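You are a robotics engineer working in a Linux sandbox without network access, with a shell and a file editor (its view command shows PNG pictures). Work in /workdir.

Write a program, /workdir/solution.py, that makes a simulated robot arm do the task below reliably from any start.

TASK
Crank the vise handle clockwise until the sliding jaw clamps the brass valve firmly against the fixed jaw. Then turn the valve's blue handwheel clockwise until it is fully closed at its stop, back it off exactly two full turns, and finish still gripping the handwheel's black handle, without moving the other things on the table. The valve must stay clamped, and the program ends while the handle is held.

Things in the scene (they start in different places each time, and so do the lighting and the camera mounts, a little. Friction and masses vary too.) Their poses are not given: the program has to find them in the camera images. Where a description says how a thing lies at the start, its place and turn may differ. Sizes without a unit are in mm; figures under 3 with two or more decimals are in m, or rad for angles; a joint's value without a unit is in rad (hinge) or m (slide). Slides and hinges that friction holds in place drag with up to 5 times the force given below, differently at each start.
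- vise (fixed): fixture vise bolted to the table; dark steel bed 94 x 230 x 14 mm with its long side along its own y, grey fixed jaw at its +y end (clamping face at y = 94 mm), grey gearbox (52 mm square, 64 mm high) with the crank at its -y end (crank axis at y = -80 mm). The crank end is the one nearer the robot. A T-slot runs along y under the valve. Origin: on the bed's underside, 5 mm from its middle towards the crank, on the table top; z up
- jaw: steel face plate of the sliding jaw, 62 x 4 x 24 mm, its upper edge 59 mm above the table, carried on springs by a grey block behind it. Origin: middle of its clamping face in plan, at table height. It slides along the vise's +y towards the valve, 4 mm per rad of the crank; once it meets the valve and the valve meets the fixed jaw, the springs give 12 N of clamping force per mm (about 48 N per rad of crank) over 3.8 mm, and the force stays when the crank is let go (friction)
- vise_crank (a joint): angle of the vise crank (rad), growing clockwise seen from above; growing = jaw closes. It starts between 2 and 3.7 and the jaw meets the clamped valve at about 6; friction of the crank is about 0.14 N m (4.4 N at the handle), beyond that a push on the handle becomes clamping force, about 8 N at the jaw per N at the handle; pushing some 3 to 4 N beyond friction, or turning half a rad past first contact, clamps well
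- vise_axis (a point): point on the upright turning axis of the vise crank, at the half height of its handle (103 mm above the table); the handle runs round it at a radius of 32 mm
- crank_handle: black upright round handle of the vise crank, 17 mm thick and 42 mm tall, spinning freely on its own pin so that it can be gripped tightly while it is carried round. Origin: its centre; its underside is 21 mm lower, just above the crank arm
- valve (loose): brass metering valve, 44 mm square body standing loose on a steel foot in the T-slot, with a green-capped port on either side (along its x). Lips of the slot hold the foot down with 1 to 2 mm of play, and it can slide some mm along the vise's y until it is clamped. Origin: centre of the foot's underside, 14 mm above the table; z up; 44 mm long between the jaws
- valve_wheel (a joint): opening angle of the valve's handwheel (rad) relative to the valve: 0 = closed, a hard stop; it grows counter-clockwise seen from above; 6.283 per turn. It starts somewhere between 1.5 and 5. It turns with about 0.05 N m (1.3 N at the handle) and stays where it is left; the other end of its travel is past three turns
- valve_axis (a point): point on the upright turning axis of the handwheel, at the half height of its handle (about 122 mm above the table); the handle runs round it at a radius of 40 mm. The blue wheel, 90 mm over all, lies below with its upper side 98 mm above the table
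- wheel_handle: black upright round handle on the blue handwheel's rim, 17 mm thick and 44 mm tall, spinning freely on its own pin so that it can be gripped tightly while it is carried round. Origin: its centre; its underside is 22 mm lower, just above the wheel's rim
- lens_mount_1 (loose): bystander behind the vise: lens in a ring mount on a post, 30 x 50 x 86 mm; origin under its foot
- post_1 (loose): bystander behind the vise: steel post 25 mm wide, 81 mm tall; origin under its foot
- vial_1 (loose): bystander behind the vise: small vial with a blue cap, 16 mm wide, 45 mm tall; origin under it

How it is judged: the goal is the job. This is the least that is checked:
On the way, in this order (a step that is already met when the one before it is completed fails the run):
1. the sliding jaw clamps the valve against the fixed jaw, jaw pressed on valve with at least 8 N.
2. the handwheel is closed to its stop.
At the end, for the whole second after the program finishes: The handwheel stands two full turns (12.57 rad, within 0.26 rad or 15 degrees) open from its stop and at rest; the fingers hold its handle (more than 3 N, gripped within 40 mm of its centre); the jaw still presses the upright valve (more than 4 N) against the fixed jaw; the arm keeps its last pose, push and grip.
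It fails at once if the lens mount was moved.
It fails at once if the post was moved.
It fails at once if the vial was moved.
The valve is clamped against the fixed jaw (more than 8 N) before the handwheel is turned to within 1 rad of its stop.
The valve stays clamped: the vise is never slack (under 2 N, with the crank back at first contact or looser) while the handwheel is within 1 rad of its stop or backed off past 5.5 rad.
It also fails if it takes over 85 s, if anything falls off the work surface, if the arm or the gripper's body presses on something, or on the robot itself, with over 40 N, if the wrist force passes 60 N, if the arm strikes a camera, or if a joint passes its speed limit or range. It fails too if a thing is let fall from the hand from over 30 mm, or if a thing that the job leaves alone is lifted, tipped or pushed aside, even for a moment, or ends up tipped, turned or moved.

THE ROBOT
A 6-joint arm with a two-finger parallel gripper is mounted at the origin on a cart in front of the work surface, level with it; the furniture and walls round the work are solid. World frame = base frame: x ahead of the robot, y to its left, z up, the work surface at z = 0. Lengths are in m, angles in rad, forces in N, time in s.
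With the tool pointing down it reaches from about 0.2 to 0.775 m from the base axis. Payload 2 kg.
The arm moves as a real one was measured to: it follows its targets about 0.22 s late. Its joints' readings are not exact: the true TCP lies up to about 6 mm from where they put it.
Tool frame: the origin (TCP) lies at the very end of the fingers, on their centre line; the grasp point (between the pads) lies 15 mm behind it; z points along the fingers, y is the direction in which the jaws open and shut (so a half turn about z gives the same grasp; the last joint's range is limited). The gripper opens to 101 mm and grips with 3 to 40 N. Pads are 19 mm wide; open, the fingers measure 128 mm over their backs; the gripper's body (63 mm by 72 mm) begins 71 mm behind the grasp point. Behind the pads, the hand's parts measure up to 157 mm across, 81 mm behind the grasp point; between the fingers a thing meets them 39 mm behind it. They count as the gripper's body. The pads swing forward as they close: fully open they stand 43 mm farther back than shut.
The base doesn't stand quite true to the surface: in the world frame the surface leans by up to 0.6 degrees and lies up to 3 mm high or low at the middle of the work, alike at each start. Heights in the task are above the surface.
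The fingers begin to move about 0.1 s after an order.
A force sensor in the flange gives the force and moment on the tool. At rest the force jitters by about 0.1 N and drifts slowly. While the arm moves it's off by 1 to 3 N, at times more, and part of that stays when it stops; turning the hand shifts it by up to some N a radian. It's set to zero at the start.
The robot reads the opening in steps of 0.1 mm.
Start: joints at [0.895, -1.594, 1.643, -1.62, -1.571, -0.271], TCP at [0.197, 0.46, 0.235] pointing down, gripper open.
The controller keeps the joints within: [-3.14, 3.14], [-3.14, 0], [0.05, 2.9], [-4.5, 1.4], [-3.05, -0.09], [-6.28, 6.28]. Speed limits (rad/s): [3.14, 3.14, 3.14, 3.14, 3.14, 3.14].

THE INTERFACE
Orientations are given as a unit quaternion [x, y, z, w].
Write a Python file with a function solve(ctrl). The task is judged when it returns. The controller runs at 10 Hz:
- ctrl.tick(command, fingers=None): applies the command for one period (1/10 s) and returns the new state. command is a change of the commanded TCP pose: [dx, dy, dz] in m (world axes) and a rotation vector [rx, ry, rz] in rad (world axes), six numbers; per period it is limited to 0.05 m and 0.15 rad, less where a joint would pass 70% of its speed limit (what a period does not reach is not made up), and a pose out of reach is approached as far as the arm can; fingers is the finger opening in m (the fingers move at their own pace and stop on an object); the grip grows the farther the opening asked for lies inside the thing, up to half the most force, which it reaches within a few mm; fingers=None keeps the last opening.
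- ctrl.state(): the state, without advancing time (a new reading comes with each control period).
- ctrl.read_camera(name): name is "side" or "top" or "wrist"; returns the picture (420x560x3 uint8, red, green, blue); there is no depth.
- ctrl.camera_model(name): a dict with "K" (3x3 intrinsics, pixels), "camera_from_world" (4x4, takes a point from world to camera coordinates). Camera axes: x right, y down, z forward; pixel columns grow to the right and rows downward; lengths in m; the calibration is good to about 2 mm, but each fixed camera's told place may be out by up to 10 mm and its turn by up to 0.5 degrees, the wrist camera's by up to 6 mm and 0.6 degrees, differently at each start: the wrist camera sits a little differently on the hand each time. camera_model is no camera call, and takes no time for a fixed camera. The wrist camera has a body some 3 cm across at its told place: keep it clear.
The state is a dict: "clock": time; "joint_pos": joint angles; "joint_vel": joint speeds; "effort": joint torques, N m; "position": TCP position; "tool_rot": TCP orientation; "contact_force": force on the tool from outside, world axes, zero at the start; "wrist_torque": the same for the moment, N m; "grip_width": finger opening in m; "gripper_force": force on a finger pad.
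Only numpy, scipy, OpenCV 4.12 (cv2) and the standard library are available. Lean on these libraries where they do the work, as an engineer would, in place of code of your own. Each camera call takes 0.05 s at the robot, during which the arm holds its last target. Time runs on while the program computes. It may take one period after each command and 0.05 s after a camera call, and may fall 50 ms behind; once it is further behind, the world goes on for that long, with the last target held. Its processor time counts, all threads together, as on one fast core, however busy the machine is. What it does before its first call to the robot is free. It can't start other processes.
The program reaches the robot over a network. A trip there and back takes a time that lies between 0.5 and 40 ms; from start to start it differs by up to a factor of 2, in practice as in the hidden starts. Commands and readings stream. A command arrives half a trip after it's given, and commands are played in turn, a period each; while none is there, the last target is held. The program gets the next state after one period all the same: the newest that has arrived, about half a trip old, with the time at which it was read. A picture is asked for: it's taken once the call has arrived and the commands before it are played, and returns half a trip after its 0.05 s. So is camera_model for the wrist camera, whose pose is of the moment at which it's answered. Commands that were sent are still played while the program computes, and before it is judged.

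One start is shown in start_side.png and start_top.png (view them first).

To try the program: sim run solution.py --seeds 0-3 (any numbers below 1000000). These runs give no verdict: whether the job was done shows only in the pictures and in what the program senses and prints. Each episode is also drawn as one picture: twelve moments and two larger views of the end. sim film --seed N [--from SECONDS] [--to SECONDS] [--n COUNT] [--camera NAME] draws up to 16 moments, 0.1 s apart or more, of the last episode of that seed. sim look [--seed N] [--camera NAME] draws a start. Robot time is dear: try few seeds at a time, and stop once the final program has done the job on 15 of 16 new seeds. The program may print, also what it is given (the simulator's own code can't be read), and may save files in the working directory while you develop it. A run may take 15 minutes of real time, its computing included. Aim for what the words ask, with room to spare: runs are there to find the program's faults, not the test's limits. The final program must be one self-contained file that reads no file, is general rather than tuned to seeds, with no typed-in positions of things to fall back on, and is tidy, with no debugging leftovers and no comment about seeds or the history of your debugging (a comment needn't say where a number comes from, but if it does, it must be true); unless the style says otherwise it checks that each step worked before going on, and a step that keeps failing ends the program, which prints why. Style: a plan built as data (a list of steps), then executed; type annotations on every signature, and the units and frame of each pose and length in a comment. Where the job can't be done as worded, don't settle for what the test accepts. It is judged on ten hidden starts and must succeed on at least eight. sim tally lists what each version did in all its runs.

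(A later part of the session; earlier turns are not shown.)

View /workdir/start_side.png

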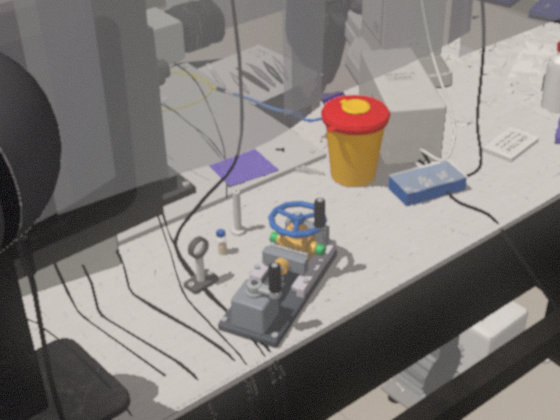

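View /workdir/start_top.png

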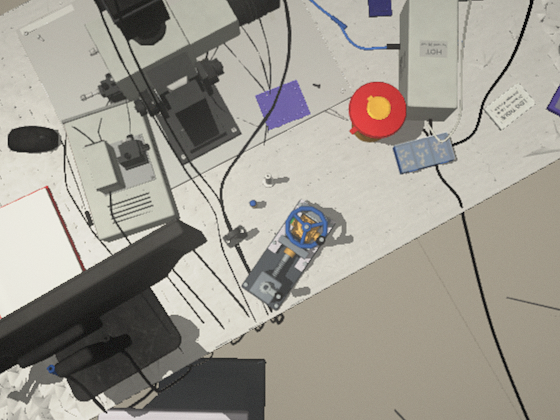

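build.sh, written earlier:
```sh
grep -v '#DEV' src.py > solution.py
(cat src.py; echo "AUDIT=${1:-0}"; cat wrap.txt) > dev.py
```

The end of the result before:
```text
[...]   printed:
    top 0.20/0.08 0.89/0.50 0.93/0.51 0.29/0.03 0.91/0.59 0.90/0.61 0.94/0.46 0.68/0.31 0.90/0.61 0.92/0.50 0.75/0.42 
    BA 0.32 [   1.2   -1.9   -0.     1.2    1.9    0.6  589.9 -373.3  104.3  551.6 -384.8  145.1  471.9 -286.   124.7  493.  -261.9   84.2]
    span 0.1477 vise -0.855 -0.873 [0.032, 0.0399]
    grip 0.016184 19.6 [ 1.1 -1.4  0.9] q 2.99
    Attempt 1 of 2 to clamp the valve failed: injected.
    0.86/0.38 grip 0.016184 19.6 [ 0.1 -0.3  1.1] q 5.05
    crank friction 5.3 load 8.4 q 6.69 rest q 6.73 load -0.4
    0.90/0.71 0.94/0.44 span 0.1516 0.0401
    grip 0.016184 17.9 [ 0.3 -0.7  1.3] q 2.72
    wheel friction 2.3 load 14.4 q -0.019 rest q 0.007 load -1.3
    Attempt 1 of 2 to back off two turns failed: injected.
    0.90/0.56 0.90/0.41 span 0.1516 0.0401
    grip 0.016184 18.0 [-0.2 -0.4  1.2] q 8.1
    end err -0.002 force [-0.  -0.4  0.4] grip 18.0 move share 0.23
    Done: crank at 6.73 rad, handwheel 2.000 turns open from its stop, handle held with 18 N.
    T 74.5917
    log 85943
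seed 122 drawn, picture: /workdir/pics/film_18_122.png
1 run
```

```bash
cd /workdir; sim film --seed 125 --from 15 --to 30 --n 8 --camera top; cat solution.py | awk 'length>120' ; grep -n "DEV\|print" solution.py; python3 -m pyflakes solution.py 2>&1 | head -3
```

View /workdir/pics/film_17_125.png

```text
picture: /workdir/pics/part_1_125.png
600:            print(f"Attempt {attempt} of {step.attempts} to {step.name} failed: {failure}.")
608:            print(f"Stopped: could not {step.name}.")
611:    print(f"Done: crank at {job.clamp_value:.2f} rad, handwheel {turns:.3f} turns open from its stop, "
```

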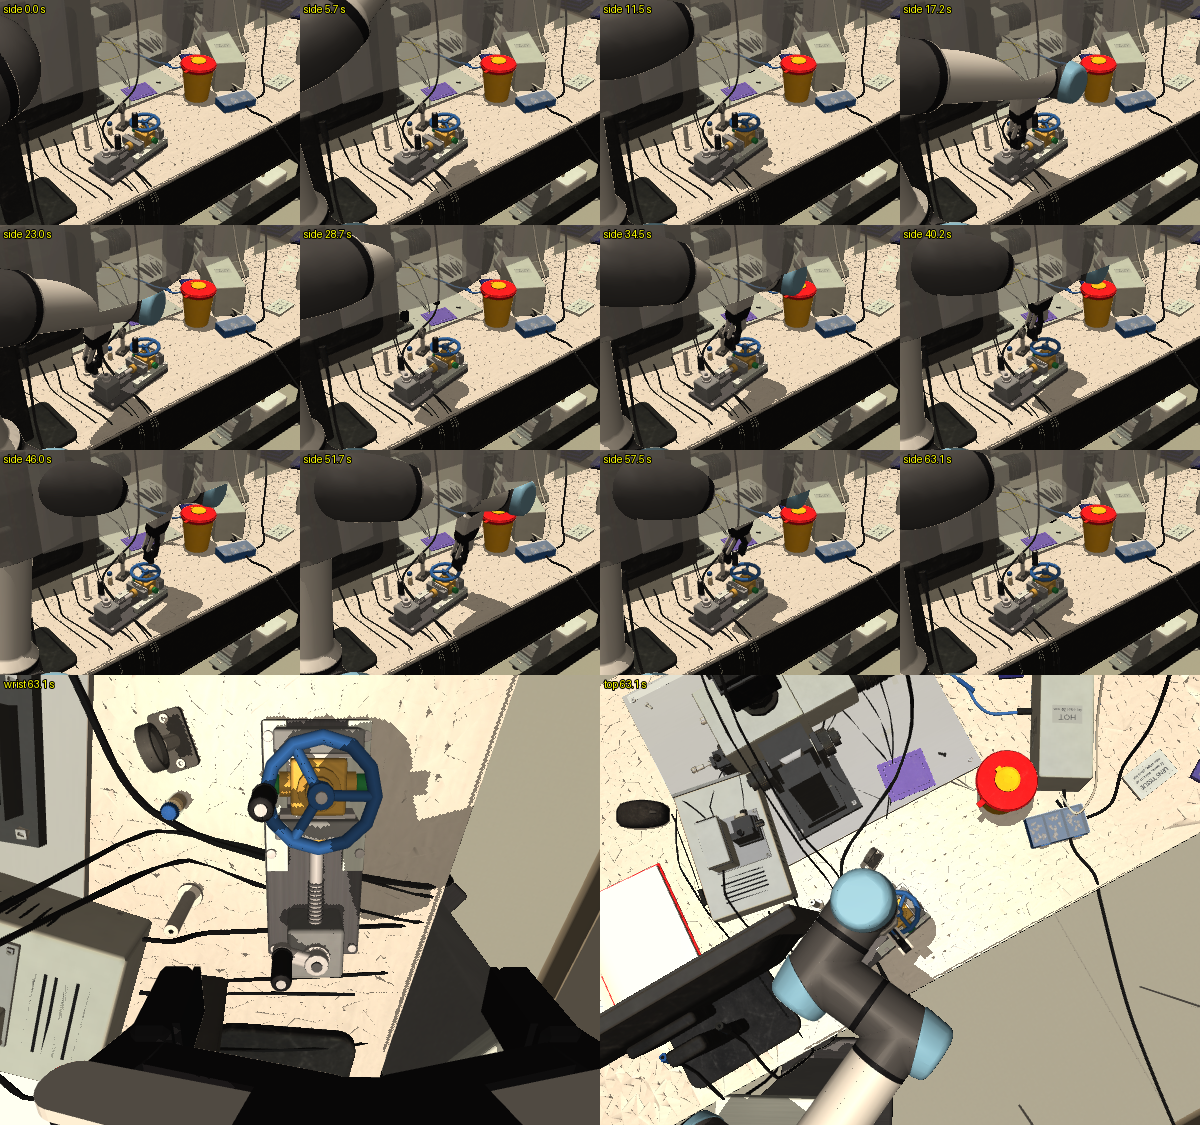

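View /workdir/pics/part_1_125.png

```bash
cd /workdir; python3 plot.py 96675 71508
```

View /workdir/m.png

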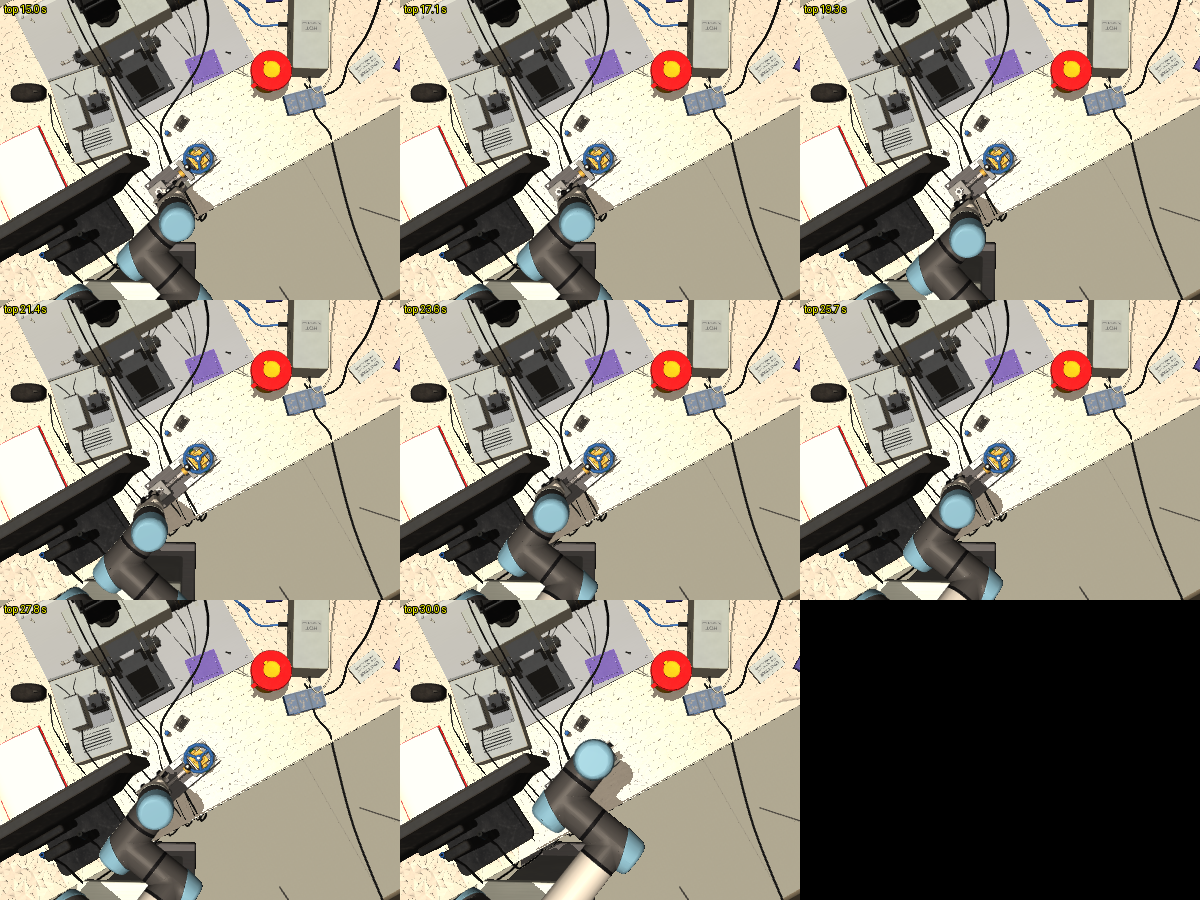

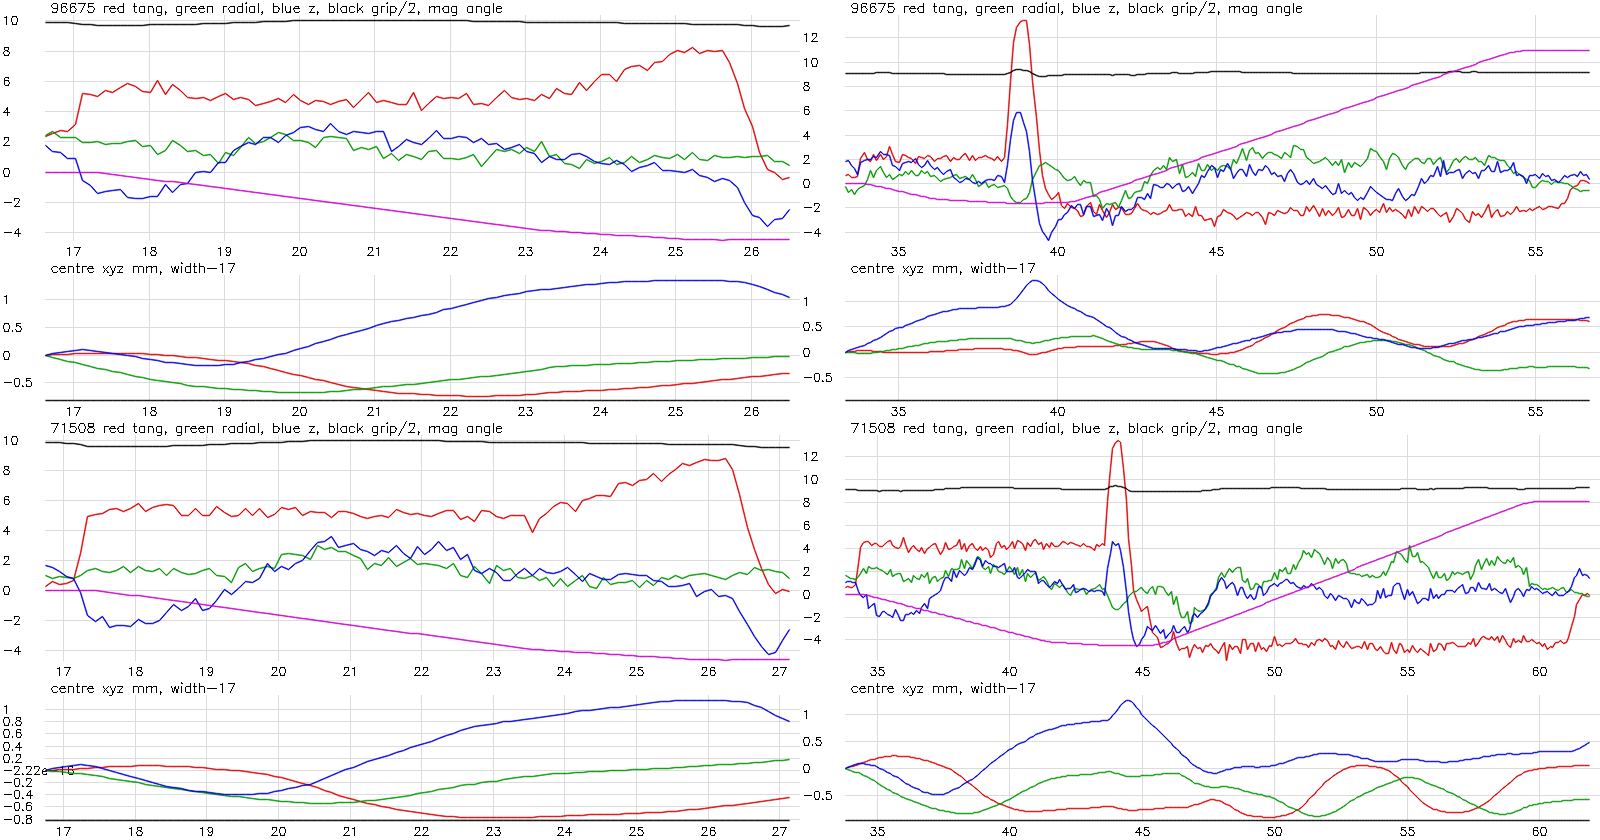

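```bash
cd /workdir; python3 - <<'E'
import pickle,numpy as np
for k in (96675,71508,85943,84426,50365,92041):
    T=pickle.load(open(f'd/r{k}.pkl','rb'))[0]
    c=np.cumsum([t[0][:3] for t in T],0); p=np.array([t[2]['position'] for t in T]); p-=p[0]; held=np.array([t[2]['gripper_force']>1 for t in T])
    L=8; X=np.stack([c[L-i:len(c)-i] for i in range(L)],-1); m=~held[L:]
    w=np.linalg.lstsq(np.c_[X[m].reshape(-1,L),np.tile(np.eye(3),(m.sum(),1))],p[L:][m].ravel(),rcond=None)[0]
    r=np.linalg.norm(X@w[:L]+w[L:]-p[L:],axis=1)*1e3; print(k,'free max mm',r[m].max().round(1),'at',T[L+np.argmax(r*m)][2]['clock'],'after travel',r[65:][m[65:]].max().round(1))
E
cat solution.py
```

```text
96675 free max mm 2.0 at 1.05 after travel 1.1
71508 free max mm 2.0 at 1.05 after travel 1.1
85943 free max mm 2.1 at 1.15 after travel 0.9
84426 free max mm 2.0 at 1.15 after travel 1.1
50365 free max mm 2.0 at 1.05 after travel 1.1
92041 free max mm 2.0 at 1.05 after travel 1.1
"""Clamp a valve in a vise, close its handwheel, and back it off two full turns.

The top camera finds the handwheel roughly. Wrist pictures from three sides then give
both axes and both handles, and correct the wrist camera's mount. Each handle is carried
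round a circle that yields to sideways force; the push along the circle shows when the
vise clamps and when the handwheel meets its stop.

Lengths are in m, angles in rad, forces in N and times in s. Poses are in the world
(robot base) frame, z up, unless a comment says otherwise. A bearing is an angle about z
from the world's +x, counter-clockwise (ccw) seen from above.
"""
from __future__ import annotations

from dataclasses import dataclass, field
from functools import partial
from typing import Any, Callable

import cv2
import numpy as np
from scipy.optimize import least_squares
from scipy.spatial.transform import Rotation

Array = np.ndarray

# Robot
PERIOD = 0.1             # s, control period
GRASP_BACK = 0.015       # m, grasp point behind the TCP along tool z
TRAVEL_HEIGHT = 0.50     # m, world z of the TCP that clears the monitor on the bench
TRAVEL_RADIUS = 0.42     # m, TCP from the base axis; within reach at that height
LOOK_HEIGHT = 0.22       # m, world z of the TCP for wrist pictures
LEAN = np.radians(14)    # rad, about the jaw axis; keeps the wrist away from the monitor
OPEN = 0.100             # m, finger opening that leaves the wrist camera's view free
AJAR = 0.045             # m, finger opening for passing over a handle
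GRIP_DEPTH = 0.014       # m, grasp point below the top of a handle
GIVE = 1.5e-5            # m per N and period by which a held handle's path yields to force

# Vise and valve
HANDLE_WIDTH = 0.017     # m
WHEEL_TOP = 0.098        # m, above the table
WHEEL_RIM = (0.035, 0.045)    # m, inner and outer radius of the blue rim
COLLAR_HEIGHT = 0.047    # m, above the table: brass collar of the vise's lead screw
COLLAR_BAND = (0.048, 0.080)  # m, level distances of that collar from the handwheel's axis
AXES_APART = 0.152       # m, crank axis to the clamped valve's axis, along the vise's y
CRANK_CONTACT = 6.0      # rad of crank at which the jaw meets the valve, roughly
BACK_OFF = 4 * np.pi     # rad, two full turns of the handwheel

# Pictures
BLACK = 33               # grey level (of 255) under which the handles' sides lie
PLAN_SCALE = 0.0004      # m per pixel of a picture redrawn on a level plane


class StepFailed(Exception):
    """A step did not have the effect it was meant to have."""


def require(condition: bool, reason: str) -> None:
    if not condition:
        raise StepFailed(reason)


def unit(angle: float) -> Array:
    """Level unit vector (world) with this bearing."""
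    return np.array([np.cos(angle), np.sin(angle), 0.0])


def bearing(vector: Array) -> float:
    return float(np.arctan2(vector[1], vector[0]))


def unwrapped(angle: float, near: float) -> float:
    """The angle, give or take whole turns, that lies closest to near."""
    return float(near + (angle - near + np.pi) % (2 * np.pi) - np.pi)


def at_height(point: Array, z: float) -> Array:
    """The world point (m) moved up or down to world z (m)."""
    return np.array([point[0], point[1], z])


def level_distance(a: Array, b: Array) -> float:
    """Distance (m) of two world points in plan."""
    return float(np.linalg.norm((a - b)[:2]))


# ---------------------------------------------------------------- vision

def lightness(rgb: Array) -> Array:
    return np.log(rgb.mean(axis=2) + 10)


def darkness(rgb: Array) -> Array:
    return -lightness(rgb)


def warmth(rgb: Array) -> Array:
    """Positive on brass, negative on blue, whether lit or in shadow."""
    return (rgb[..., 0] - rgb[..., 2]) / (rgb[..., 0] + rgb[..., 2] + 10)


@dataclass(frozen=True)
class Mark:
    """A level round spot in surroundings of another shade."""
    name: str
    height: float  # m, above the table
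    radius: float  # m
    shade: Callable[[Array], Array]  # RGB picture -> channel in which the spot is the brighter
    on_handle: bool = False


WHEEL_HUB = Mark("handwheel's hub", 0.1045, 0.0048, warmth)
WHEEL_CAP = Mark("handwheel's handle", 0.1445, 0.0043, lightness, on_handle=True)
CRANK_HUB = Mark("crank's hub", 0.0840, 0.0040, darkness)
CRANK_CAP = Mark("crank's handle", 0.1245, 0.0043, lightness, on_handle=True)


@dataclass(frozen=True)
class View:
    """A picture with its camera's calibration."""
    rgb: Array
    intrinsics: Array         # 3x3, pixels
    camera_from_world: Array  # 4x4, m

    def corrected(self, mount: Array) -> View:
        """The view with its camera frame turned by mount[:3] (rad) and shifted by mount[3:] (m)."""
        correction = np.eye(4)
        correction[:3, :3], correction[:3, 3] = Rotation.from_rotvec(mount[:3]).as_matrix(), mount[3:]
        return View(self.rgb, self.intrinsics, correction @ self.camera_from_world)

    def project(self, point: Array) -> Array:
        """Pixel of a world point (m)."""
        pixel = self.intrinsics @ self.camera_from_world[:3] @ [*point, 1.0]
        return pixel[:2] / pixel[2]

    def homography(self, z: float) -> Array:
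        """Takes world (x, y, 1) (m) on the level plane at world z (m) to pixels."""
        return self.intrinsics @ self.camera_from_world[:3] @ np.array([[1, 0, 0], [0, 1, 0], [0, 0, z], [0, 0, 1]])

    def on_plane(self, pixel: Array, z: float) -> Array:
        """World point (m) at world z (m) that is seen at this pixel."""
        point = np.linalg.solve(self.homography(z), [*pixel, 1.0])
        return at_height(point / point[2], z)

    def plan(self, channel: Array, centre: Array, half: int) -> Array:
        """The channel redrawn on the level plane through centre (m, world), half pixels each way.

        Columns run along world x and rows along world y.
        """
        x, y = centre[:2] - half * PLAN_SCALE
        warp = self.homography(centre[2]) @ np.array([[PLAN_SCALE, 0, x], [0, PLAN_SCALE, y], [0, 0, 1]])
        return cv2.warpPerspective(channel.astype(np.float32), warp, (2 * half + 1, 2 * half + 1),
                                   flags=cv2.INTER_LINEAR | cv2.WARP_INVERSE_MAP)


@dataclass(frozen=True)
class Sighting:
    mark: Mark
    view: View
    point: Array  # m, world, as this view alone places the mark


def radii(half: int, scale: float = PLAN_SCALE) -> Array:
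    """Distance (m) of each pixel from the middle of a square, half pixels each way, at scale m per pixel."""
    return np.hypot(*np.mgrid[-half:half + 1, -half:half + 1]) * scale


def peak_in_band(score: Array, centre: Array, band: tuple[float, float]) -> tuple[float, Array]:
    """Top score of a plan round centre (m, world) within the band of distances (m), and its world point."""
    half = len(score) // 2
    _, best, _, pixel = cv2.minMaxLoc(score, cv2.inRange(radii(half), *band))
    return best, centre + np.r_[np.subtract(pixel, half) * PLAN_SCALE, 0.0]


def find_wheel_roughly(view: View) -> Array:
    """World position (m) of the blue ring of the handwheel's size in a picture from above."""
    scale = (np.linalg.inv(view.camera_from_world)[2, 3] - WHEEL_TOP) / view.intrinsics[0, 0]  # m per pixel
    inner, outer = WHEEL_RIM
    radius = radii(int(1.4 * outer / scale), scale)
    rim = (radius > inner) & (radius < outer)
    inside, outside = radius < 0.85 * inner, (radius > 1.15 * outer) & (radius < 1.35 * outer)
    shade = warmth(view.rgb.astype(np.float32))
    score = np.minimum(*(cv2.filter2D(shade, -1, zone / zone.sum() - rim / rim.sum()) for zone in (inside, outside)))
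    _, best, _, pixel = cv2.minMaxLoc(score)
    require(best > 0.09, "no blue handwheel in the top picture")
    return view.on_plane(np.array(pixel), WHEEL_TOP)


def find_vise_bearing_roughly(view: View, wheel: Array) -> float:
    """Bearing of the vise's +y, from the lead screw's brass collar to the handwheel's axis (m, world)."""
    shade = warmth(view.rgb.astype(np.float32))
    brass = np.maximum(shade - np.median(shade), 0)
    centre = at_height(wheel, COLLAR_HEIGHT)
    plan = view.plan(brass, centre, int(1.2 * COLLAR_BAND[1] / PLAN_SCALE))
    plan[radii(len(plan) // 2) < COLLAR_BAND[0]] = 0  # the valve is brass too
    best, collar = peak_in_band(cv2.GaussianBlur(plan, (0, 0), 0.006 / PLAN_SCALE), centre, COLLAR_BAND)
    require(best > 0.06, "cannot see the lead screw's collar")
    return bearing(centre - collar)


def find_mark(view: View, mark: Mark, around: Array, band: tuple[float, float]) -> Sighting:
    """Best match for the mark within the band of level distances (m) from around (m, world).

    The score averages the correlation with a plain spot and how well the gradient points
    inwards all round the spot's edge; the latter hardly minds a shadow across the mark.
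    """
    pad, half = int(1.6 * mark.radius / PLAN_SCALE), int(band[1] / PLAN_SCALE)

    def plan(channel: Array, z: float) -> Array:
        """The channel's plan at world z (m)."""
        return view.plan(channel, at_height(around, z), half + pad)

    def correlate(image: Array, kernel: Array) -> Array:
        return cv2.matchTemplate(image, kernel.astype(np.float32), cv2.TM_CCORR)

    shade = cv2.GaussianBlur(plan(mark.shade(view.rgb.astype(np.float32)), mark.height), (0, 0), 1.0)
    disc = (radii(pad) <= pad * PLAN_SCALE).astype(np.float32)
    spot = (radii(pad) <= mark.radius).astype(np.float32)
    likeness = cv2.matchTemplate(shade, spot, cv2.TM_CCOEFF_NORMED, mask=disc)
    gradient = np.array(np.gradient(shade))
    gradient /= np.hypot(*gradient) + 0.015  # the floor keeps faint texture from scoring
    edge = np.exp(-0.5 * ((radii(pad) - mark.radius) / 0.0005) ** 2)
    inward = -np.mgrid[-pad:pad + 1, -pad:pad + 1] * PLAN_SCALE / np.maximum(radii(pad), PLAN_SCALE)
    roundness = sum(correlate(g, n * edge / edge.sum()) for g, n in zip(gradient, inward))
    score = (np.where(np.abs(likeness) <= 1, likeness, 0) + roundness) / 2  # likeness is undefined on blank areas
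    if mark.on_handle:  # screw heads look like a handle's cap, but have no black stem under them
        stem = correlate(plan(view.rgb.mean(axis=2) < BLACK, mark.height - 0.025), disc / disc.sum())
        score *= np.interp(stem, [0.0, 0.4], [0.75, 1.0])

    best, point = peak_in_band(score, at_height(around, mark.height), band)
    require(best > 0.45, f"cannot see the {mark.name}")
    return Sighting(mark, view, point)


def adjust_bundle(sightings: list[Sighting], spans: list[tuple[Mark, Mark, float]]) -> tuple[Array, dict[Mark, Array]]:
    """Fit the wrist camera's mount (see View.corrected) and the marks' world positions (m).

    spans holds pairs of marks with their known distance (m) in plan.
    """
    guesses = {s.mark: s.point for s in sightings}
    pixels = np.array([s.view.project(s.point) for s in sightings])

    def unpack(x: Array) -> tuple[Array, dict[Mark, Array]]:
        return x[:6], dict(zip(guesses, x[6:].reshape(-1, 3)))

    def misses(x: Array) -> Array:
        mount, points = unpack(x)
        return ([s.view.corrected(mount).project(points[s.mark]) for s in sightings] - pixels).ravel()

    def residuals(x: Array) -> Array:
        mount, points = unpack(x)
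        rise = np.array([point[2] - mark.height for mark, point in points.items()])
        stretch = np.array([level_distance(points[a], points[b]) - length for a, b, length in spans])
        # Each term is divided by its expected spread: pixels, then rad, then m for the rest.
        return np.r_[misses(x) / 0.5, mount[:3] / 0.005, mount[3:] / 0.003, stretch / 0.0003,
                     (rise - rise.mean()) / 0.0007, rise.mean() / 0.003]

    fit = least_squares(residuals, np.r_[np.zeros(6), np.ravel(list(guesses.values()))], x_scale=0.001)
    require(np.abs(misses(fit.x)).max() < 2.5, "the wrist pictures disagree with each other")
    return unpack(fit.x)


# ---------------------------------------------------------------- arm

def tool_rotation(heading: float, lean: float) -> Rotation:
    """Tool pointing down, its x (the camera's side) at bearing heading, the hand leaning to that side."""
    return Rotation.from_euler("ZYX", [heading, lean, np.pi])


class Arm:
    """Keeps the commanded TCP pose and turns absolute targets into the controller's increments."""

    def __init__(self, ctrl: Any) -> None:
        self.ctrl = ctrl
        self.state = ctrl.state()
        self.position = np.array(self.state["position"])  # m, world, commanded TCP
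        self.heading = bearing(Rotation.from_quat(self.state["tool_rot"]).apply([1, 0, 0]))  # rad, world
        self.lean = 0.0                # rad, from upright
        self.force_zero = np.zeros(3)  # N, world

    @property
    def force(self) -> Array:
        """Force on the tool (N, world) since the last tare."""
        return np.array(self.state["contact_force"]) - self.force_zero

    def command(self, position: Array, heading: float, lean: float, fingers: float | None = None) -> None:
        """One period towards a TCP position (m, world), orientation (rad) and finger opening (m)."""
        turn = tool_rotation(heading, lean) * tool_rotation(self.heading, self.lean).inv()
        self.state = self.ctrl.tick([*(position - self.position), *turn.as_rotvec()], fingers)
        self.position, self.heading, self.lean = np.array(position), heading, lean

    def hold(self, seconds: float, fingers: float | None = None) -> None:
        for _ in range(round(seconds / PERIOD)):
            self.command(self.position, self.heading, self.lean, fingers)

    def tare(self) -> None:
        readings = []
        for _ in range(3):
            self.hold(PERIOD)
            readings.append(self.state["contact_force"])
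        self.force_zero = np.mean(readings, axis=0)

    def move(self, goal: Array, heading: float, lean: float = 0.0, speed: float = 0.15,
             round_base: bool = False, force_limit: float = 25.0, fingers: float | None = None) -> None:
        """Smooth free move of the TCP to goal (m, world), straight or round the base, at a mean speed (m/s)."""
        def coordinates(point: Array) -> Array:
            return np.array([np.hypot(*point[:2]), bearing(point), point[2]]) if round_base else point

        start = np.r_[coordinates(self.position), self.heading, self.lean]
        end = np.r_[coordinates(goal), heading, lean]
        turn_rate = 0.95  # rad/s, mean; the peak stays within the controller's limit per period
        seconds = max(np.linalg.norm(goal - self.position) / speed, np.hypot(*(end - start)[3:]) / turn_rate, 0.5)
        force_before = self.force
        for t in np.linspace(0, 1, int(np.ceil(seconds / PERIOD)) + 1)[1:]:
            a, b, z, *angles = start + (end - start) * t * t * (3 - 2 * t)
            self.command(at_height(a * unit(b), z) if round_base else np.array([a, b, z]), *angles, fingers)
            require(np.linalg.norm(self.force - force_before) < force_limit, "the hand ran into something")

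    def settle(self) -> None:
        self.hold(0.5)
        require(np.linalg.norm(self.state["position"] - self.position) < 0.003, "the arm did not reach its target")

    def look(self, camera: str) -> View:
        rgb = self.ctrl.read_camera(camera)
        model = self.ctrl.camera_model(camera)
        return View(rgb, np.array(model["K"]), np.array(model["camera_from_world"]))


# ---------------------------------------------------------------- turning a handle

@dataclass
class Rotor:
    """The crank or the handwheel, carried round by its handle."""
    arm: Arm
    hub: Mark
    cap: Mark
    radius: float       # m, axis to handle
    centre: Array = field(default_factory=lambda: np.zeros(3))  # m, world: centre of the TCP's circle
    angle: float = 0.0  # rad, commanded bearing of the handle from the axis, counting whole turns
    rate: float = 0.0   # rad/s, commanded, ccw

    @property
    def measured_angle(self) -> float:
        return unwrapped(bearing(self.arm.state["position"] - self.centre), self.angle)

    @property
    def tangent(self) -> Array:
        return unit(self.measured_angle + np.pi / 2)

    @property
    def load(self) -> float:
        """Force (N) of the handle on the hand along the circle, ccw."""
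        return float(self.arm.force @ self.tangent)

    def advance(self, rate: float) -> None:
        """Carry the handle round for one period at rate (rad/s, ccw), yielding across its path."""
        arm = self.arm
        self.centre = self.centre + GIVE * (arm.force - self.load * self.tangent)
        self.rate = rate
        self.angle += rate * PERIOD
        arm.command(self.centre + self.radius * unit(self.angle), arm.heading, arm.lean)
        require(np.linalg.norm(arm.force) < 42, f"the {self.cap.name} jams")
        require(abs(arm.state["grip_width"] - HANDLE_WIDTH) < 0.004, f"the {self.cap.name} is not in the fingers")

    def turn(self, rate: float) -> None:
        """One period of turning, easing towards rate (rad/s, ccw)."""
        self.advance(float(np.clip(rate, self.rate - 0.15, self.rate + 0.15)))

    def pause(self, seconds: float) -> None:
        for _ in range(round(seconds / PERIOD)):
            self.advance(0.0)

    def unload(self) -> None:
        """Give way along the circle until the hand hardly pushes, so that the TCP shows the true angle."""
        for _ in range(10):
            self.advance(3 * GIVE * self.load / (self.radius * PERIOD))


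def friction_level(loads: list[float]) -> float:
    """Typical load (N) of steady turning; the first readings, while the arm winds up, are left out."""
    return float(np.median(loads[min(6, len(loads) - 1):]))


# ---------------------------------------------------------------- the job

class Job:
    """What is known of the scene, and the steps that act on it."""

    def __init__(self, ctrl: Any) -> None:
        self.arm = Arm(ctrl)
        self.crank = Rotor(self.arm, CRANK_HUB, CRANK_CAP, 0.032)
        self.wheel = Rotor(self.arm, WHEEL_HUB, WHEEL_CAP, 0.040)
        self.mount = np.zeros(6)             # wrist camera correction, see View.corrected
        self.points: dict[Mark, Array] = {}  # m, world
        self.look_height = LOOK_HEIGHT       # m, world z of the TCP
        self.vise_y = 0.0                    # rad, bearing of the vise's +y
        self.clamp_value = 0.0               # rad, the crank's joint value once the valve is clamped
        self.stop_angle = 0.0                # rad, the handwheel's Rotor.angle at its stop

    @property
    def vise_x(self) -> float:
        """Bearing of the vise's +x."""
        return self.vise_y - np.pi / 2

    # Both handles point along the vise's -x at joint value 0, and start within half a turn of its +x.
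    @property
    def crank_value(self) -> float:
        """The crank's joint value (rad), growing clockwise."""
        return np.pi - (self.crank.measured_angle - self.vise_x)

    @property
    def wheel_value(self) -> float:
        """The handwheel's opening (rad) as expected from the handle's bearing."""
        return np.pi + (self.wheel.measured_angle - self.vise_x)

    def spot_wheel(self) -> None:
        self.points[WHEEL_HUB] = find_wheel_roughly(self.arm.look("top"))

    def travel_to_vise(self) -> None:
        """Rise clear of the monitor, swing over it, and come down near the handwheel."""
        arm, wheel = self.arm, self.points[WHEEL_HUB]
        outward, aside = bearing(wheel), 0.08  # rad about the base axis
        rise = Rotation.from_euler("z", aside).apply(at_height(arm.position, TRAVEL_HEIGHT))
        arm.move(rise, arm.heading + aside, speed=0.22)
        arm.move(at_height(TRAVEL_RADIUS * unit(outward), TRAVEL_HEIGHT), outward - 1.7, speed=0.26, round_base=True)
        arm.move(at_height(wheel - 0.02 * unit(outward), LOOK_HEIGHT), outward - np.pi, speed=0.22)

    def look_from(self, along: float, back: float, heading: float, higher: float = 0.0) -> View:
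        """Wrist picture, the TCP being back (m) from the handwheel's axis against the bearing along."""
        spot = at_height(self.points[WHEEL_HUB] - back * unit(along), self.look_height + higher)
        self.arm.move(spot, heading, fingers=OPEN)
        self.arm.settle()
        return self.arm.look("wrist").corrected(self.mount)

    def look_higher(self) -> None:
        self.look_height += 0.02

    def sight_wheel(self, view: View) -> tuple[Sighting, Sighting]:
        hub = find_mark(view, WHEEL_HUB, self.points[WHEEL_HUB], (0.0, 0.045))
        return hub, find_mark(view, WHEEL_CAP, hub.point, (self.wheel.radius - 0.005, self.wheel.radius + 0.005))

    def survey(self) -> None:
        """Locate hubs and handles from three sides, which also calibrates the wrist camera."""
        outward = bearing(self.points[WHEEL_HUB])
        view = self.look_from(outward, 0.02, outward - np.pi)
        sightings = [*self.sight_wheel(view)]
        self.points[WHEEL_HUB] = sightings[0].point
        along = find_vise_bearing_roughly(view, self.points[WHEEL_HUB])

        view = self.look_from(along, 0.04, along - np.pi / 2)
        crank_cap = find_mark(view, CRANK_CAP, self.points[WHEEL_HUB] - AXES_APART * unit(along), (0.0, 0.06))
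        sightings += [*self.sight_wheel(view), crank_cap]

        view = self.look_from(along, 0.03, along, higher=0.03)
        crank_cap = find_mark(view, CRANK_CAP, crank_cap.point, (0.0, 0.02))
        wheel_hub, wheel_cap = self.sight_wheel(view)
        to_axis = bearing(wheel_hub.point - AXES_APART * unit(along) - crank_cap.point)
        crank_hub = find_mark(view, CRANK_HUB, crank_cap.point + self.crank.radius * unit(to_axis), (0.0, 0.012))
        sightings += [wheel_hub, wheel_cap, crank_cap, crank_hub]

        mount, points = adjust_bundle(sightings, [(r.hub, r.cap, r.radius) for r in (self.crank, self.wheel)])
        require(abs(level_distance(points[WHEEL_HUB], points[CRANK_HUB]) - AXES_APART) < 0.012,
                "crank and handwheel are not as far apart as the vise has them")
        self.mount, self.points = mount, points
        self.vise_y = bearing(points[WHEEL_HUB] - points[CRANK_HUB])
        self.crank.angle = self.wheel.angle = self.vise_x

    def update(self, sighting: Sighting) -> None:
        """Take a mark's place in plan from a new sighting, keeping its surveyed height."""
        view, mark = sighting.view, sighting.mark
        self.points[mark] = view.on_plane(view.project(sighting.point), self.points[mark][2])

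    def locate_crank(self) -> None:
        view = self.look_from(self.vise_y, 0.03, self.vise_y, higher=0.03)
        band = (self.crank.radius - 0.005, self.crank.radius + 0.005)
        self.update(find_mark(view, CRANK_CAP, self.points[CRANK_HUB], band))

    def locate_wheel(self) -> None:
        """Find the handwheel where the jaw has pushed it, which must be against the fixed jaw."""
        for sighting in self.sight_wheel(self.look_from(self.vise_y, 0.0, self.vise_x)):
            self.update(sighting)
        apart = level_distance(self.points[WHEEL_HUB], self.points[CRANK_HUB])
        require(abs(apart - AXES_APART) < 0.004, "the valve does not stand against the fixed jaw")

    def grip(self, rotor: Rotor) -> None:
        """Take the handle from above, the jaws opening along the vise."""
        arm, cap = self.arm, self.points[rotor.cap]
        rotor.angle = unwrapped(bearing(cap - self.points[rotor.hub]), rotor.angle)
        tcp = cap - [0, 0, GRIP_DEPTH] + tool_rotation(self.vise_x, LEAN).apply([0, 0, GRASP_BACK])  # m, world
        rotor.centre = tcp - rotor.radius * unit(rotor.angle)
        arm.move(tcp + [0, 0, 0.06], self.vise_x, LEAN, fingers=AJAR)
        arm.move(tcp, self.vise_x, LEAN, speed=0.05, force_limit=10.0)
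        arm.settle()
        arm.tare()
        arm.hold(1.0, fingers=0.0)
        rotor.pause(0.4)
        require(arm.state["gripper_force"] > 10, f"the fingers did not close on the {rotor.cap.name}")

    def let_go(self) -> None:
        arm = self.arm
        arm.hold(0.8, fingers=AJAR)
        require(arm.state["grip_width"] > HANDLE_WIDTH + 0.015, "the fingers did not open")
        arm.move(at_height(arm.position, LOOK_HEIGHT - 0.04), arm.heading, arm.lean, speed=0.12, force_limit=45.0)

    def start_over(self, rotor: Rotor, regrip: bool) -> None:
        """Let go, find the handle again and, if asked, take it again."""
        self.let_go()
        if rotor is self.crank:
            self.locate_crank()
        else:
            self.locate_wheel()
        if regrip:
            self.grip(rotor)

    def clamp(self) -> None:
        """Crank until the push has risen above friction and the crank is half a rad past contact."""
        crank = self.crank
        free_loads: list[float] = []
        recent: list[float] = []
        while True:
            free = self.crank_value < CRANK_CONTACT - 0.2
            crank.turn(-0.65 if free else -0.3)
            recent = [*recent[-2:], crank.load]
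            if free or len(free_loads) <= 6:
                free_loads.append(crank.load)
            friction = friction_level(free_loads)
            clamped = self.crank_value > CRANK_CONTACT + 0.5 and np.mean(recent) > friction + 3.0
            if clamped or crank.load > friction + 10.0:
                break
            require(self.crank_value < CRANK_CONTACT + 1.5, "the jaw meets no resistance")
        crank.pause(0.4)
        crank.unload()
        self.clamp_value = self.crank_value
        require(self.clamp_value > CRANK_CONTACT + 0.3, "the crank stopped before the jaw clamped the valve")

    def close_wheel(self) -> None:
        """Turn clockwise, creeping where the stop is expected, until the push rises sharply and stays."""
        wheel = self.wheel
        loads: list[float] = []
        while True:
            far = self.wheel_value > 0.5
            wheel.turn(-0.6 if far else -0.14)
            loads.append(wheel.load)
            friction = friction_level(loads[-30:])
            if wheel.load > friction + (8.0 if far else 3.5):
                wheel.pause(0.4)
                if wheel.load > friction + 3.5:
                    break
            require(self.wheel_value > -0.5, "the handwheel meets no stop")
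        wheel.unload()
        require(self.wheel_value < 0.3, "the handwheel stuck short of its stop")
        self.stop_angle = wheel.measured_angle

    def back_off(self) -> None:
        """Open two full turns from the stop and come to rest there, still holding the handle."""
        wheel, goal = self.wheel, self.stop_angle + BACK_OFF
        while (left := goal - wheel.angle) > 0.001:
            wheel.turn(min(0.9, np.sqrt(1.6 * left), left / PERIOD))
        wheel.pause(0.4)
        for _ in range(8):  # make up what the arm lags under the handwheel's friction
            wheel.advance(float(np.clip(2.0 * (goal - wheel.measured_angle), -0.2, 0.2)))
        wheel.unload()
        self.arm.hold(0.4)
        require(abs(wheel.measured_angle - goal) < 0.08, "the handwheel is not two turns from its stop")
        require(self.arm.state["gripper_force"] > 10, "the handle is not held")


# ---------------------------------------------------------------- the plan

@dataclass(frozen=True)
class Step:
    name: str
    action: Callable[[], None]                 # raises StepFailed unless it worked
    recover: Callable[[], None] | None = None  # prepares another attempt
    attempts: int = 2


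def make_plan(job: Job) -> list[Step]:
    crank, wheel = job.crank, job.wheel
    return [
        Step("spot the handwheel", job.spot_wheel, attempts=3),
        Step("travel to the vise", job.travel_to_vise, attempts=1),
        Step("survey the vise", job.survey, job.look_higher, attempts=3),
        Step("grip the crank", partial(job.grip, crank), partial(job.start_over, crank, regrip=False)),
        Step("clamp the valve", job.clamp, partial(job.start_over, crank, regrip=True)),
        Step("let go of the crank", job.let_go),
        Step("locate the clamped valve", job.locate_wheel, job.look_higher, attempts=3),
        Step("grip the handwheel", partial(job.grip, wheel), partial(job.start_over, wheel, regrip=False)),
        Step("close the handwheel", job.close_wheel, partial(job.start_over, wheel, regrip=True)),
        Step("back off two turns", job.back_off, partial(job.start_over, wheel, regrip=True)),
    ]


def run_step(step: Step) -> bool:
    for attempt in range(1, step.attempts + 1):
        try:
            if attempt > 1 and step.recover:
                step.recover()
            step.action()
            return True
        except StepFailed as failure:
            print(f"Attempt {attempt} of {step.attempts} to {step.name} failed: {failure}.")
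    return False


def solve(ctrl: Any) -> None:
    job = Job(ctrl)
    for step in make_plan(job):
        if not run_step(step):
            print(f"Stopped: could not {step.name}.")
            return
    turns = (job.wheel.measured_angle - job.stop_angle) / (2 * np.pi)
    print(f"Done: crank at {job.clamp_value:.2f} rad, handwheel {turns:.3f} turns open from its stop, "
          f"handle held with {job.arm.state['gripper_force']:.0f} N.")
```

```bash
cd /workdir; python3 - <<'E'
import pickle,numpy as np
for k in (96675,71508,84426):
    T=pickle.load(open(f'd/r{k}.pkl','rb'))[0]; print(max(np.linalg.norm(t[2]['contact_force']) for t in T[:20]).round(1))
s=open('src.py').read()
s=s.replace("under which the handles' sides lie","under which a pixel counts as a handle's black")
s=s.replace("Rotor(self.arm, CRANK_HUB, CRANK_CAP, 0.032)","Rotor(self.arm, CRANK_HUB, CRANK_CAP, CRANK_RADIUS)").replace("WHEEL_CAP, 0.040)","WHEEL_CAP, WHEEL_RADIUS)")
s=s.replace("WHEEL_TOP = ","CRANK_RADIUS = 0.032     # m, axis to handle\nWHEEL_RADIUS = 0.040     # m, axis to handle\nWHEEL_TOP = ",1)
s=s.replace('''"""Wrist picture, the TCP being back (m) from the handwheel's axis against the bearing along."""''','''"""Wrist picture, the TCP being back (m) from the handwheel's axis against the bearing along.

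        heading is the bearing of the tool's x; higher (m, world z) adds to the look height.
        """''')
s=s.replace("arm.move(tcp + [0, 0, 0.06], self.vise_x, LEAN, fingers=AJAR)","arm.move(tcp + [0, 0, 0.06], self.vise_x, LEAN, fingers=AJAR)  # m, world: clear of the handle's top")
open('src.py','w').write(s)
E
sh build.sh 0; sim run solution.py --seeds 2001-2008 | grep -v drawn
```

```text
1.9
1.8
1.6
seed 2001: ran (61.9 s, 0.33 s of it while the program computed)
  peaks (forces smoothed over 0.04 s; joint_speed as a share of its limit): {'wrist_N': 13.41, 'joint_speed': 0.44}
  printed:
    Done: crank at 6.73 rad, handwheel 2.000 turns open from its stop, handle held with 18 N.
seed 2002: ran (61.79 s, 0.12 s of it while the program computed)
  peaks (forces smoothed over 0.04 s; joint_speed as a share of its limit): {'wrist_N': 15.26, 'joint_speed': 0.43}
  printed:
    Done: crank at 6.65 rad, handwheel 1.999 turns open from its stop, handle held with 18 N.
seed 2003: ran (61.18 s, 0.31 s of it while the program computed)
  peaks (forces smoothed over 0.04 s; joint_speed as a share of its limit): {'wrist_N': 16.22, 'joint_speed': 0.44}
  printed:
    Done: crank at 6.70 rad, handwheel 1.997 turns open from its stop, handle held with 19 N.
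seed 2004: ran (62.61 s, 0.12 s of it while the program computed)
  peaks (forces smoothed over 0.04 s; joint_speed as a share of its limit): {'wrist_N': 15.99, 'joint_speed': 0.43}
  printed:
    Done: crank at 6.74 rad, handwheel 1.999 turns open from its stop, handle held with 18 N.
seed 2005: ran (59.68 s, 0.2 s of it while the program computed)
  peaks (forces smoothed over 0.04 s; joint_speed as a share of its limit): {'wrist_N': 12.93, 'joint_speed': 0.44}
  printed:
    Done: crank at 6.74 rad, handwheel 2.000 turns open from its stop, handle held with 18 N.
seed 2006: ran (62.58 s, 0.31 s of it while the program computed)
  peaks (forces smoothed over 0.04 s; joint_speed as a share of its limit): {'wrist_N': 15.11, 'joint_speed': 0.44}
  printed:
    Done: crank at 6.68 rad, handwheel 1.999 turns open from its stop, handle held with 18 N.
seed 2007: ran (60.03 s, 0.16 s of it while the program computed)
  peaks (forces smoothed over 0.04 s; joint_speed as a share of its limit): {'wrist_N': 15.34, 'joint_speed': 0.43}
  printed:
    Done: crank at 6.66 rad, handwheel 1.999 turns open from its stop, handle held with 18 N.
seed 2008: ran (61.11 s, 0.23 s of it while the program computed)
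  peaks (forces smoothed over 0.04 s; joint_speed as a share of its limit): {'wrist_N': 13.13, 'joint_speed': 0.43}
  printed:
    Done: crank at 6.70 rad, handwheel 2.000 turns open from its stop, handle held with 18 N.
8 run
```

```bash
cd /workdir; sim run solution.py --seeds 2009-2016 | grep -v drawn; sim tally solution.py; python3 - <<'E'
import cv2,glob,numpy as np
ims=[]
for s in range(2001,2017):
    f=glob.glob(f'pics/film_*_{s}.png')
    if not f: print('no picture',s); continue
    im=cv2.imread(f[0]); a=im[45:195,60:240]; b=im[495:645,960:1140]; w=cv2.resize(im[675:1125,:600],(400,300))
    t=np.hstack([np.vstack([a,b]),w]); cv2.putText(t,str(s),(185,290),0,.7,(0,0,255),2); ims.append(t)
ims+=[ims[0]*0]*(-len(ims)%4)
cv2.imwrite('m.png',np.vstack([np.hstack(ims[i:i+4]) for i in range(0,len(ims),4)]))
E
```

View /workdir/m.png

```text
seed 2009: ran (60.73 s, 0.24 s of it while the program computed)
  peaks (forces smoothed over 0.04 s; joint_speed as a share of its limit): {'wrist_N': 16.14, 'joint_speed': 0.44}
  printed:
    Done: crank at 6.82 rad, handwheel 1.999 turns open from its stop, handle held with 18 N.
seed 2010: ran (61.54 s, 0.07 s of it while the program computed)
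  peaks (forces smoothed over 0.04 s; joint_speed as a share of its limit): {'wrist_N': 13.9, 'joint_speed': 0.44}
  printed:
    Done: crank at 6.72 rad, handwheel 1.999 turns open from its stop, handle held with 18 N.
seed 2011: ran (62.08 s, 0.3 s of it while the program computed)
  peaks (forces smoothed over 0.04 s; joint_speed as a share of its limit): {'wrist_N': 14.37, 'joint_speed': 0.44}
  printed:
    Done: crank at 6.73 rad, handwheel 2.000 turns open from its stop, handle held with 18 N.
seed 2012: ran (61.67 s, 0.28 s of it while the program computed)
  peaks (forces smoothed over 0.04 s; joint_speed as a share of its limit): {'wrist_N': 14.58, 'joint_speed': 0.43}
  printed:
    Done: crank at 6.76 rad, handwheel 1.999 turns open from its stop, handle held with 18 N.
seed 2013: ran (60.88 s, 0.2 s of it while the program computed)
  peaks (forces smoothed over 0.04 s; joint_speed as a share of its limit): {'wrist_N': 15.58, 'joint_speed': 0.43}
  printed:
    Done: crank at 6.77 rad, handwheel 2.000 turns open from its stop, handle held with 18 N.
seed 2014: ran (59.08 s, 0.32 s of it while the program computed)
  peaks (forces smoothed over 0.04 s; joint_speed as a share of its limit): {'wrist_N': 16.17, 'joint_speed': 0.43}
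  printed:
    Done: crank at 6.77 rad, handwheel 1.999 turns open from its stop, handle held with 19 N.
seed 2015: ran (58.8 s, 0.33 s of it while the program computed)
  peaks (forces smoothed over 0.04 s; joint_speed as a share of its limit): {'wrist_N': 17.26, 'joint_speed': 0.44}
  printed:
    Done: crank at 6.75 rad, handwheel 1.997 turns open from its stop, handle held with 19 N.
seed 2016: ran (60.21 s, 0.33 s of it while the program computed)
  peaks (forces smoothed over 0.04 s; joint_speed as a share of its limit): {'wrist_N': 13.95, 'joint_speed': 0.44}
  printed:
    Done: crank at 6.63 rad, handwheel 2.000 turns open from its stop, handle held with 18 N.
8 run
version 1, probe.py: 1 runs, on seeds 0; peak wrist force 0 N, highest fall 0 mm, largest shift of a thing to be left alone 0 mm
version 2, probe.py: 2 runs, on seeds 0,5; peak wrist force 1 N, highest fall 0 mm, largest shift of a thing to be left alone 0 mm
version 3, dev.py: 2 runs, on seeds 0,5; peak wrist force 1 N, highest fall 0 mm, largest shift of a thing to be left alone 0 mm
version 4, dev.py: 2 runs, on seeds 0,5; peak wrist force 26 N, highest fall 0 mm, largest shift of a thing to be left alone 0 mm
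version 5, dev.py: 4 runs, on seeds 1-4; peak wrist force 17 N, highest fall 0 mm, largest shift of a thing to be left alone 0 mm
version 6, dev.py: 4 runs, on seeds 6-9; peak wrist force 17 N, highest fall 0 mm, largest shift of a thing to be left alone 0 mm
version 7, dev.py: 2 runs, on seeds 103,125; peak wrist force 14 N, highest fall 0 mm, largest shift of a thing to be left alone 0 mm
version 8, inj.py: 1 runs, on seeds 122; peak wrist force 15 N, highest fall 0 mm, largest shift of a thing to be left alone 0 mm
version 9, solution.py as it stands: 16 runs, on seeds 2001-2016; peak wrist force 17 N, highest fall 0 mm, largest shift of a thing to be left alone 0 mm
```

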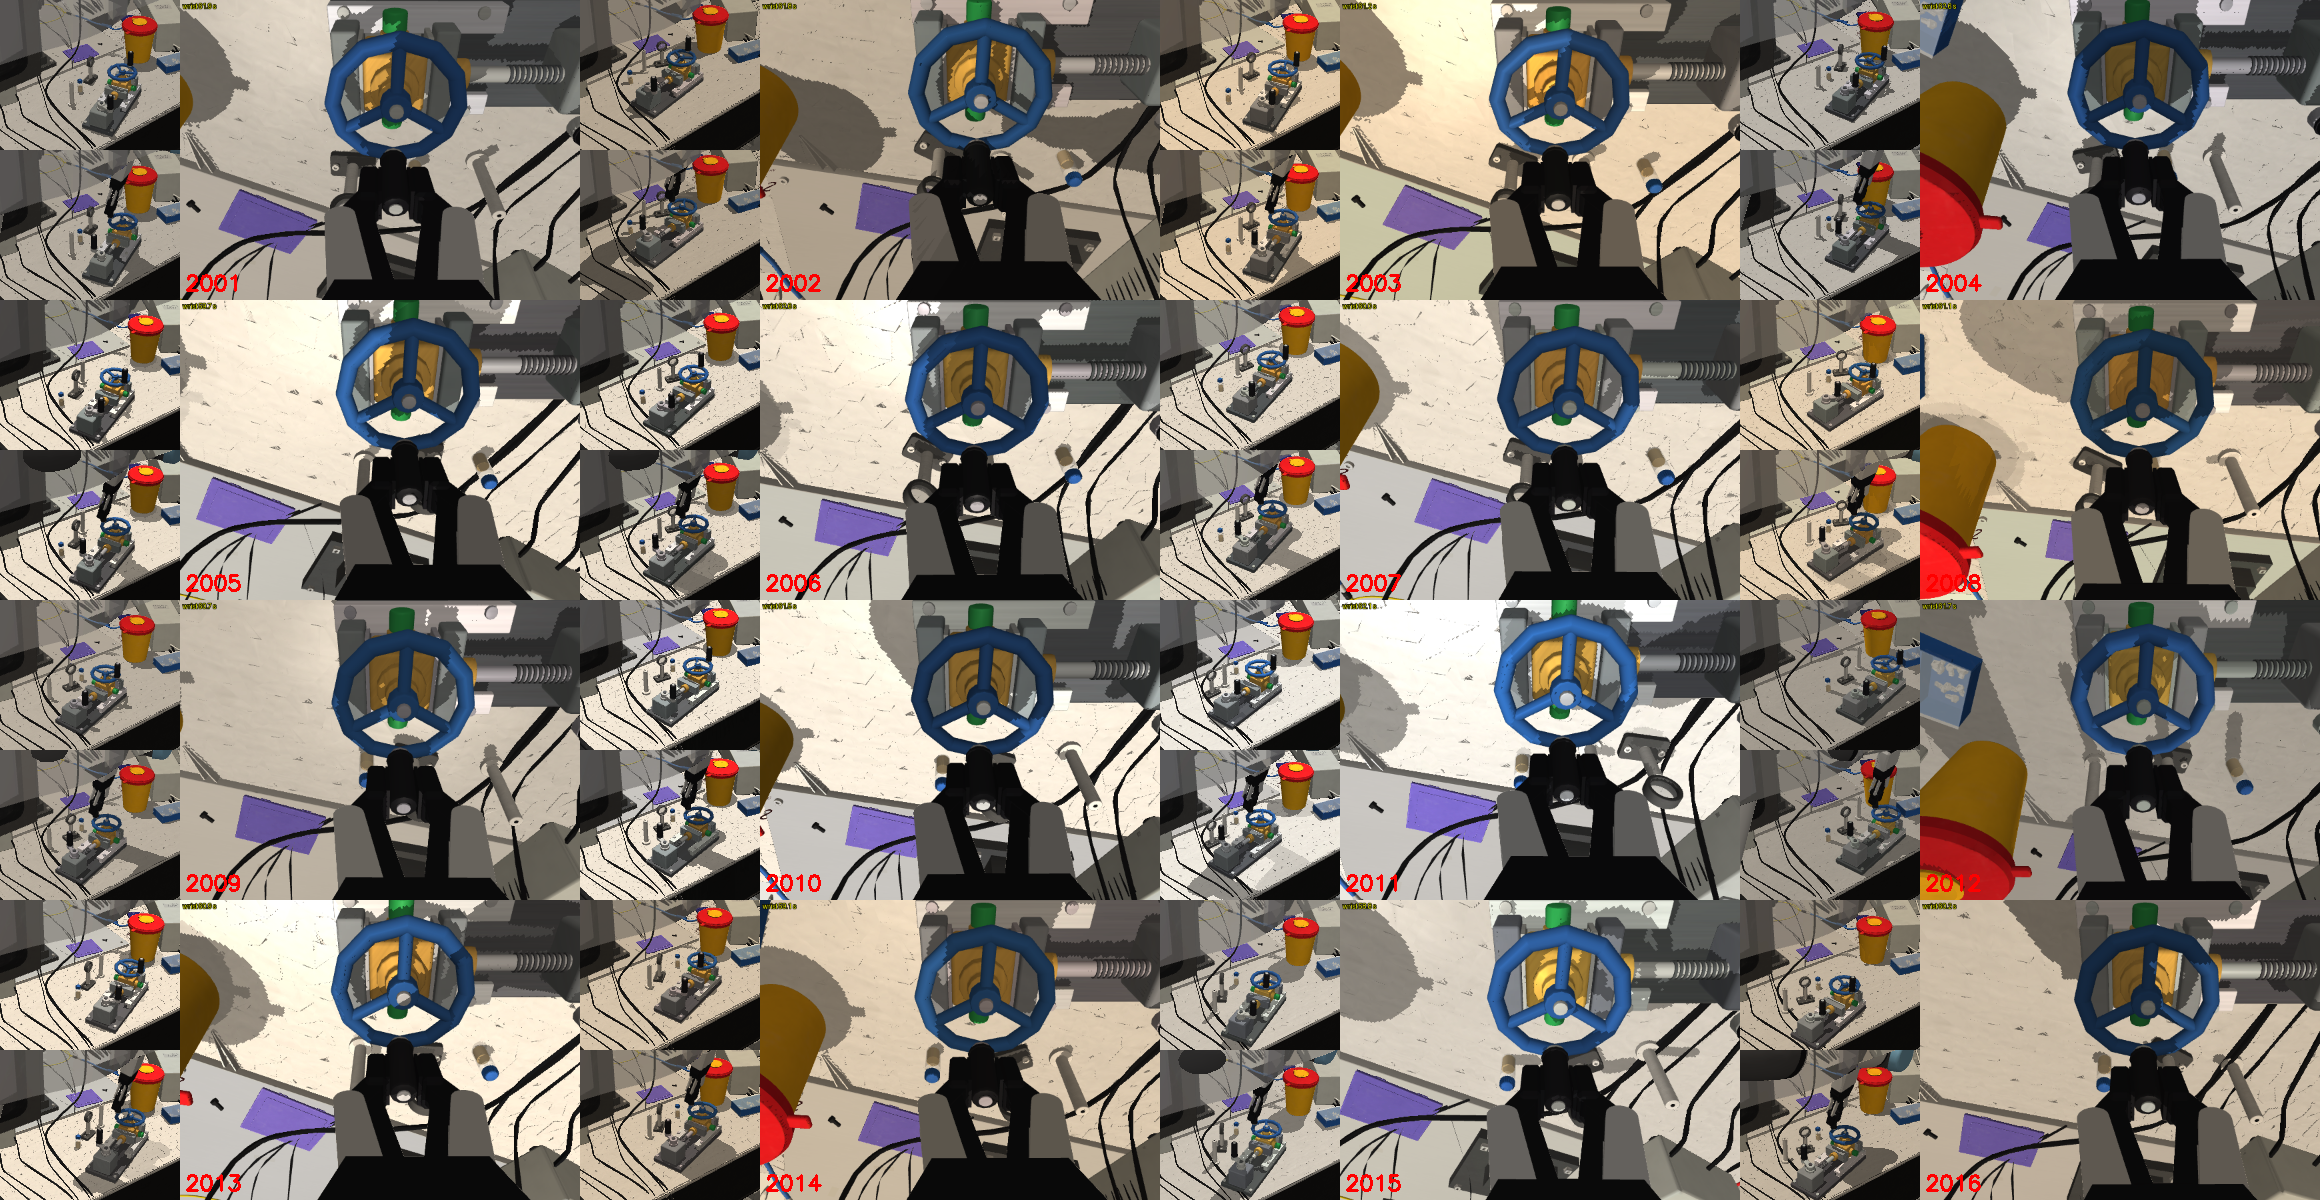

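```bash
cd /workdir; mkdir -p scratch; mv d g.py v.py t.py probe.py dev.py inj.py src.py wrap.txt build.sh plot.py pics.py replay.py looks.txt m*.png p_*.png scratch/; rm -rf __pycache__; ls; sim tally solution.py | tail -1
```

```text
pics
scratch
solution.py
start_side.png
start_top.png
version 9, solution.py as it stands: 16 runs, on seeds 2001-2016; peak wrist force 17 N, highest fall 0 mm, largest shift of a thing to be left alone 0 mm
```

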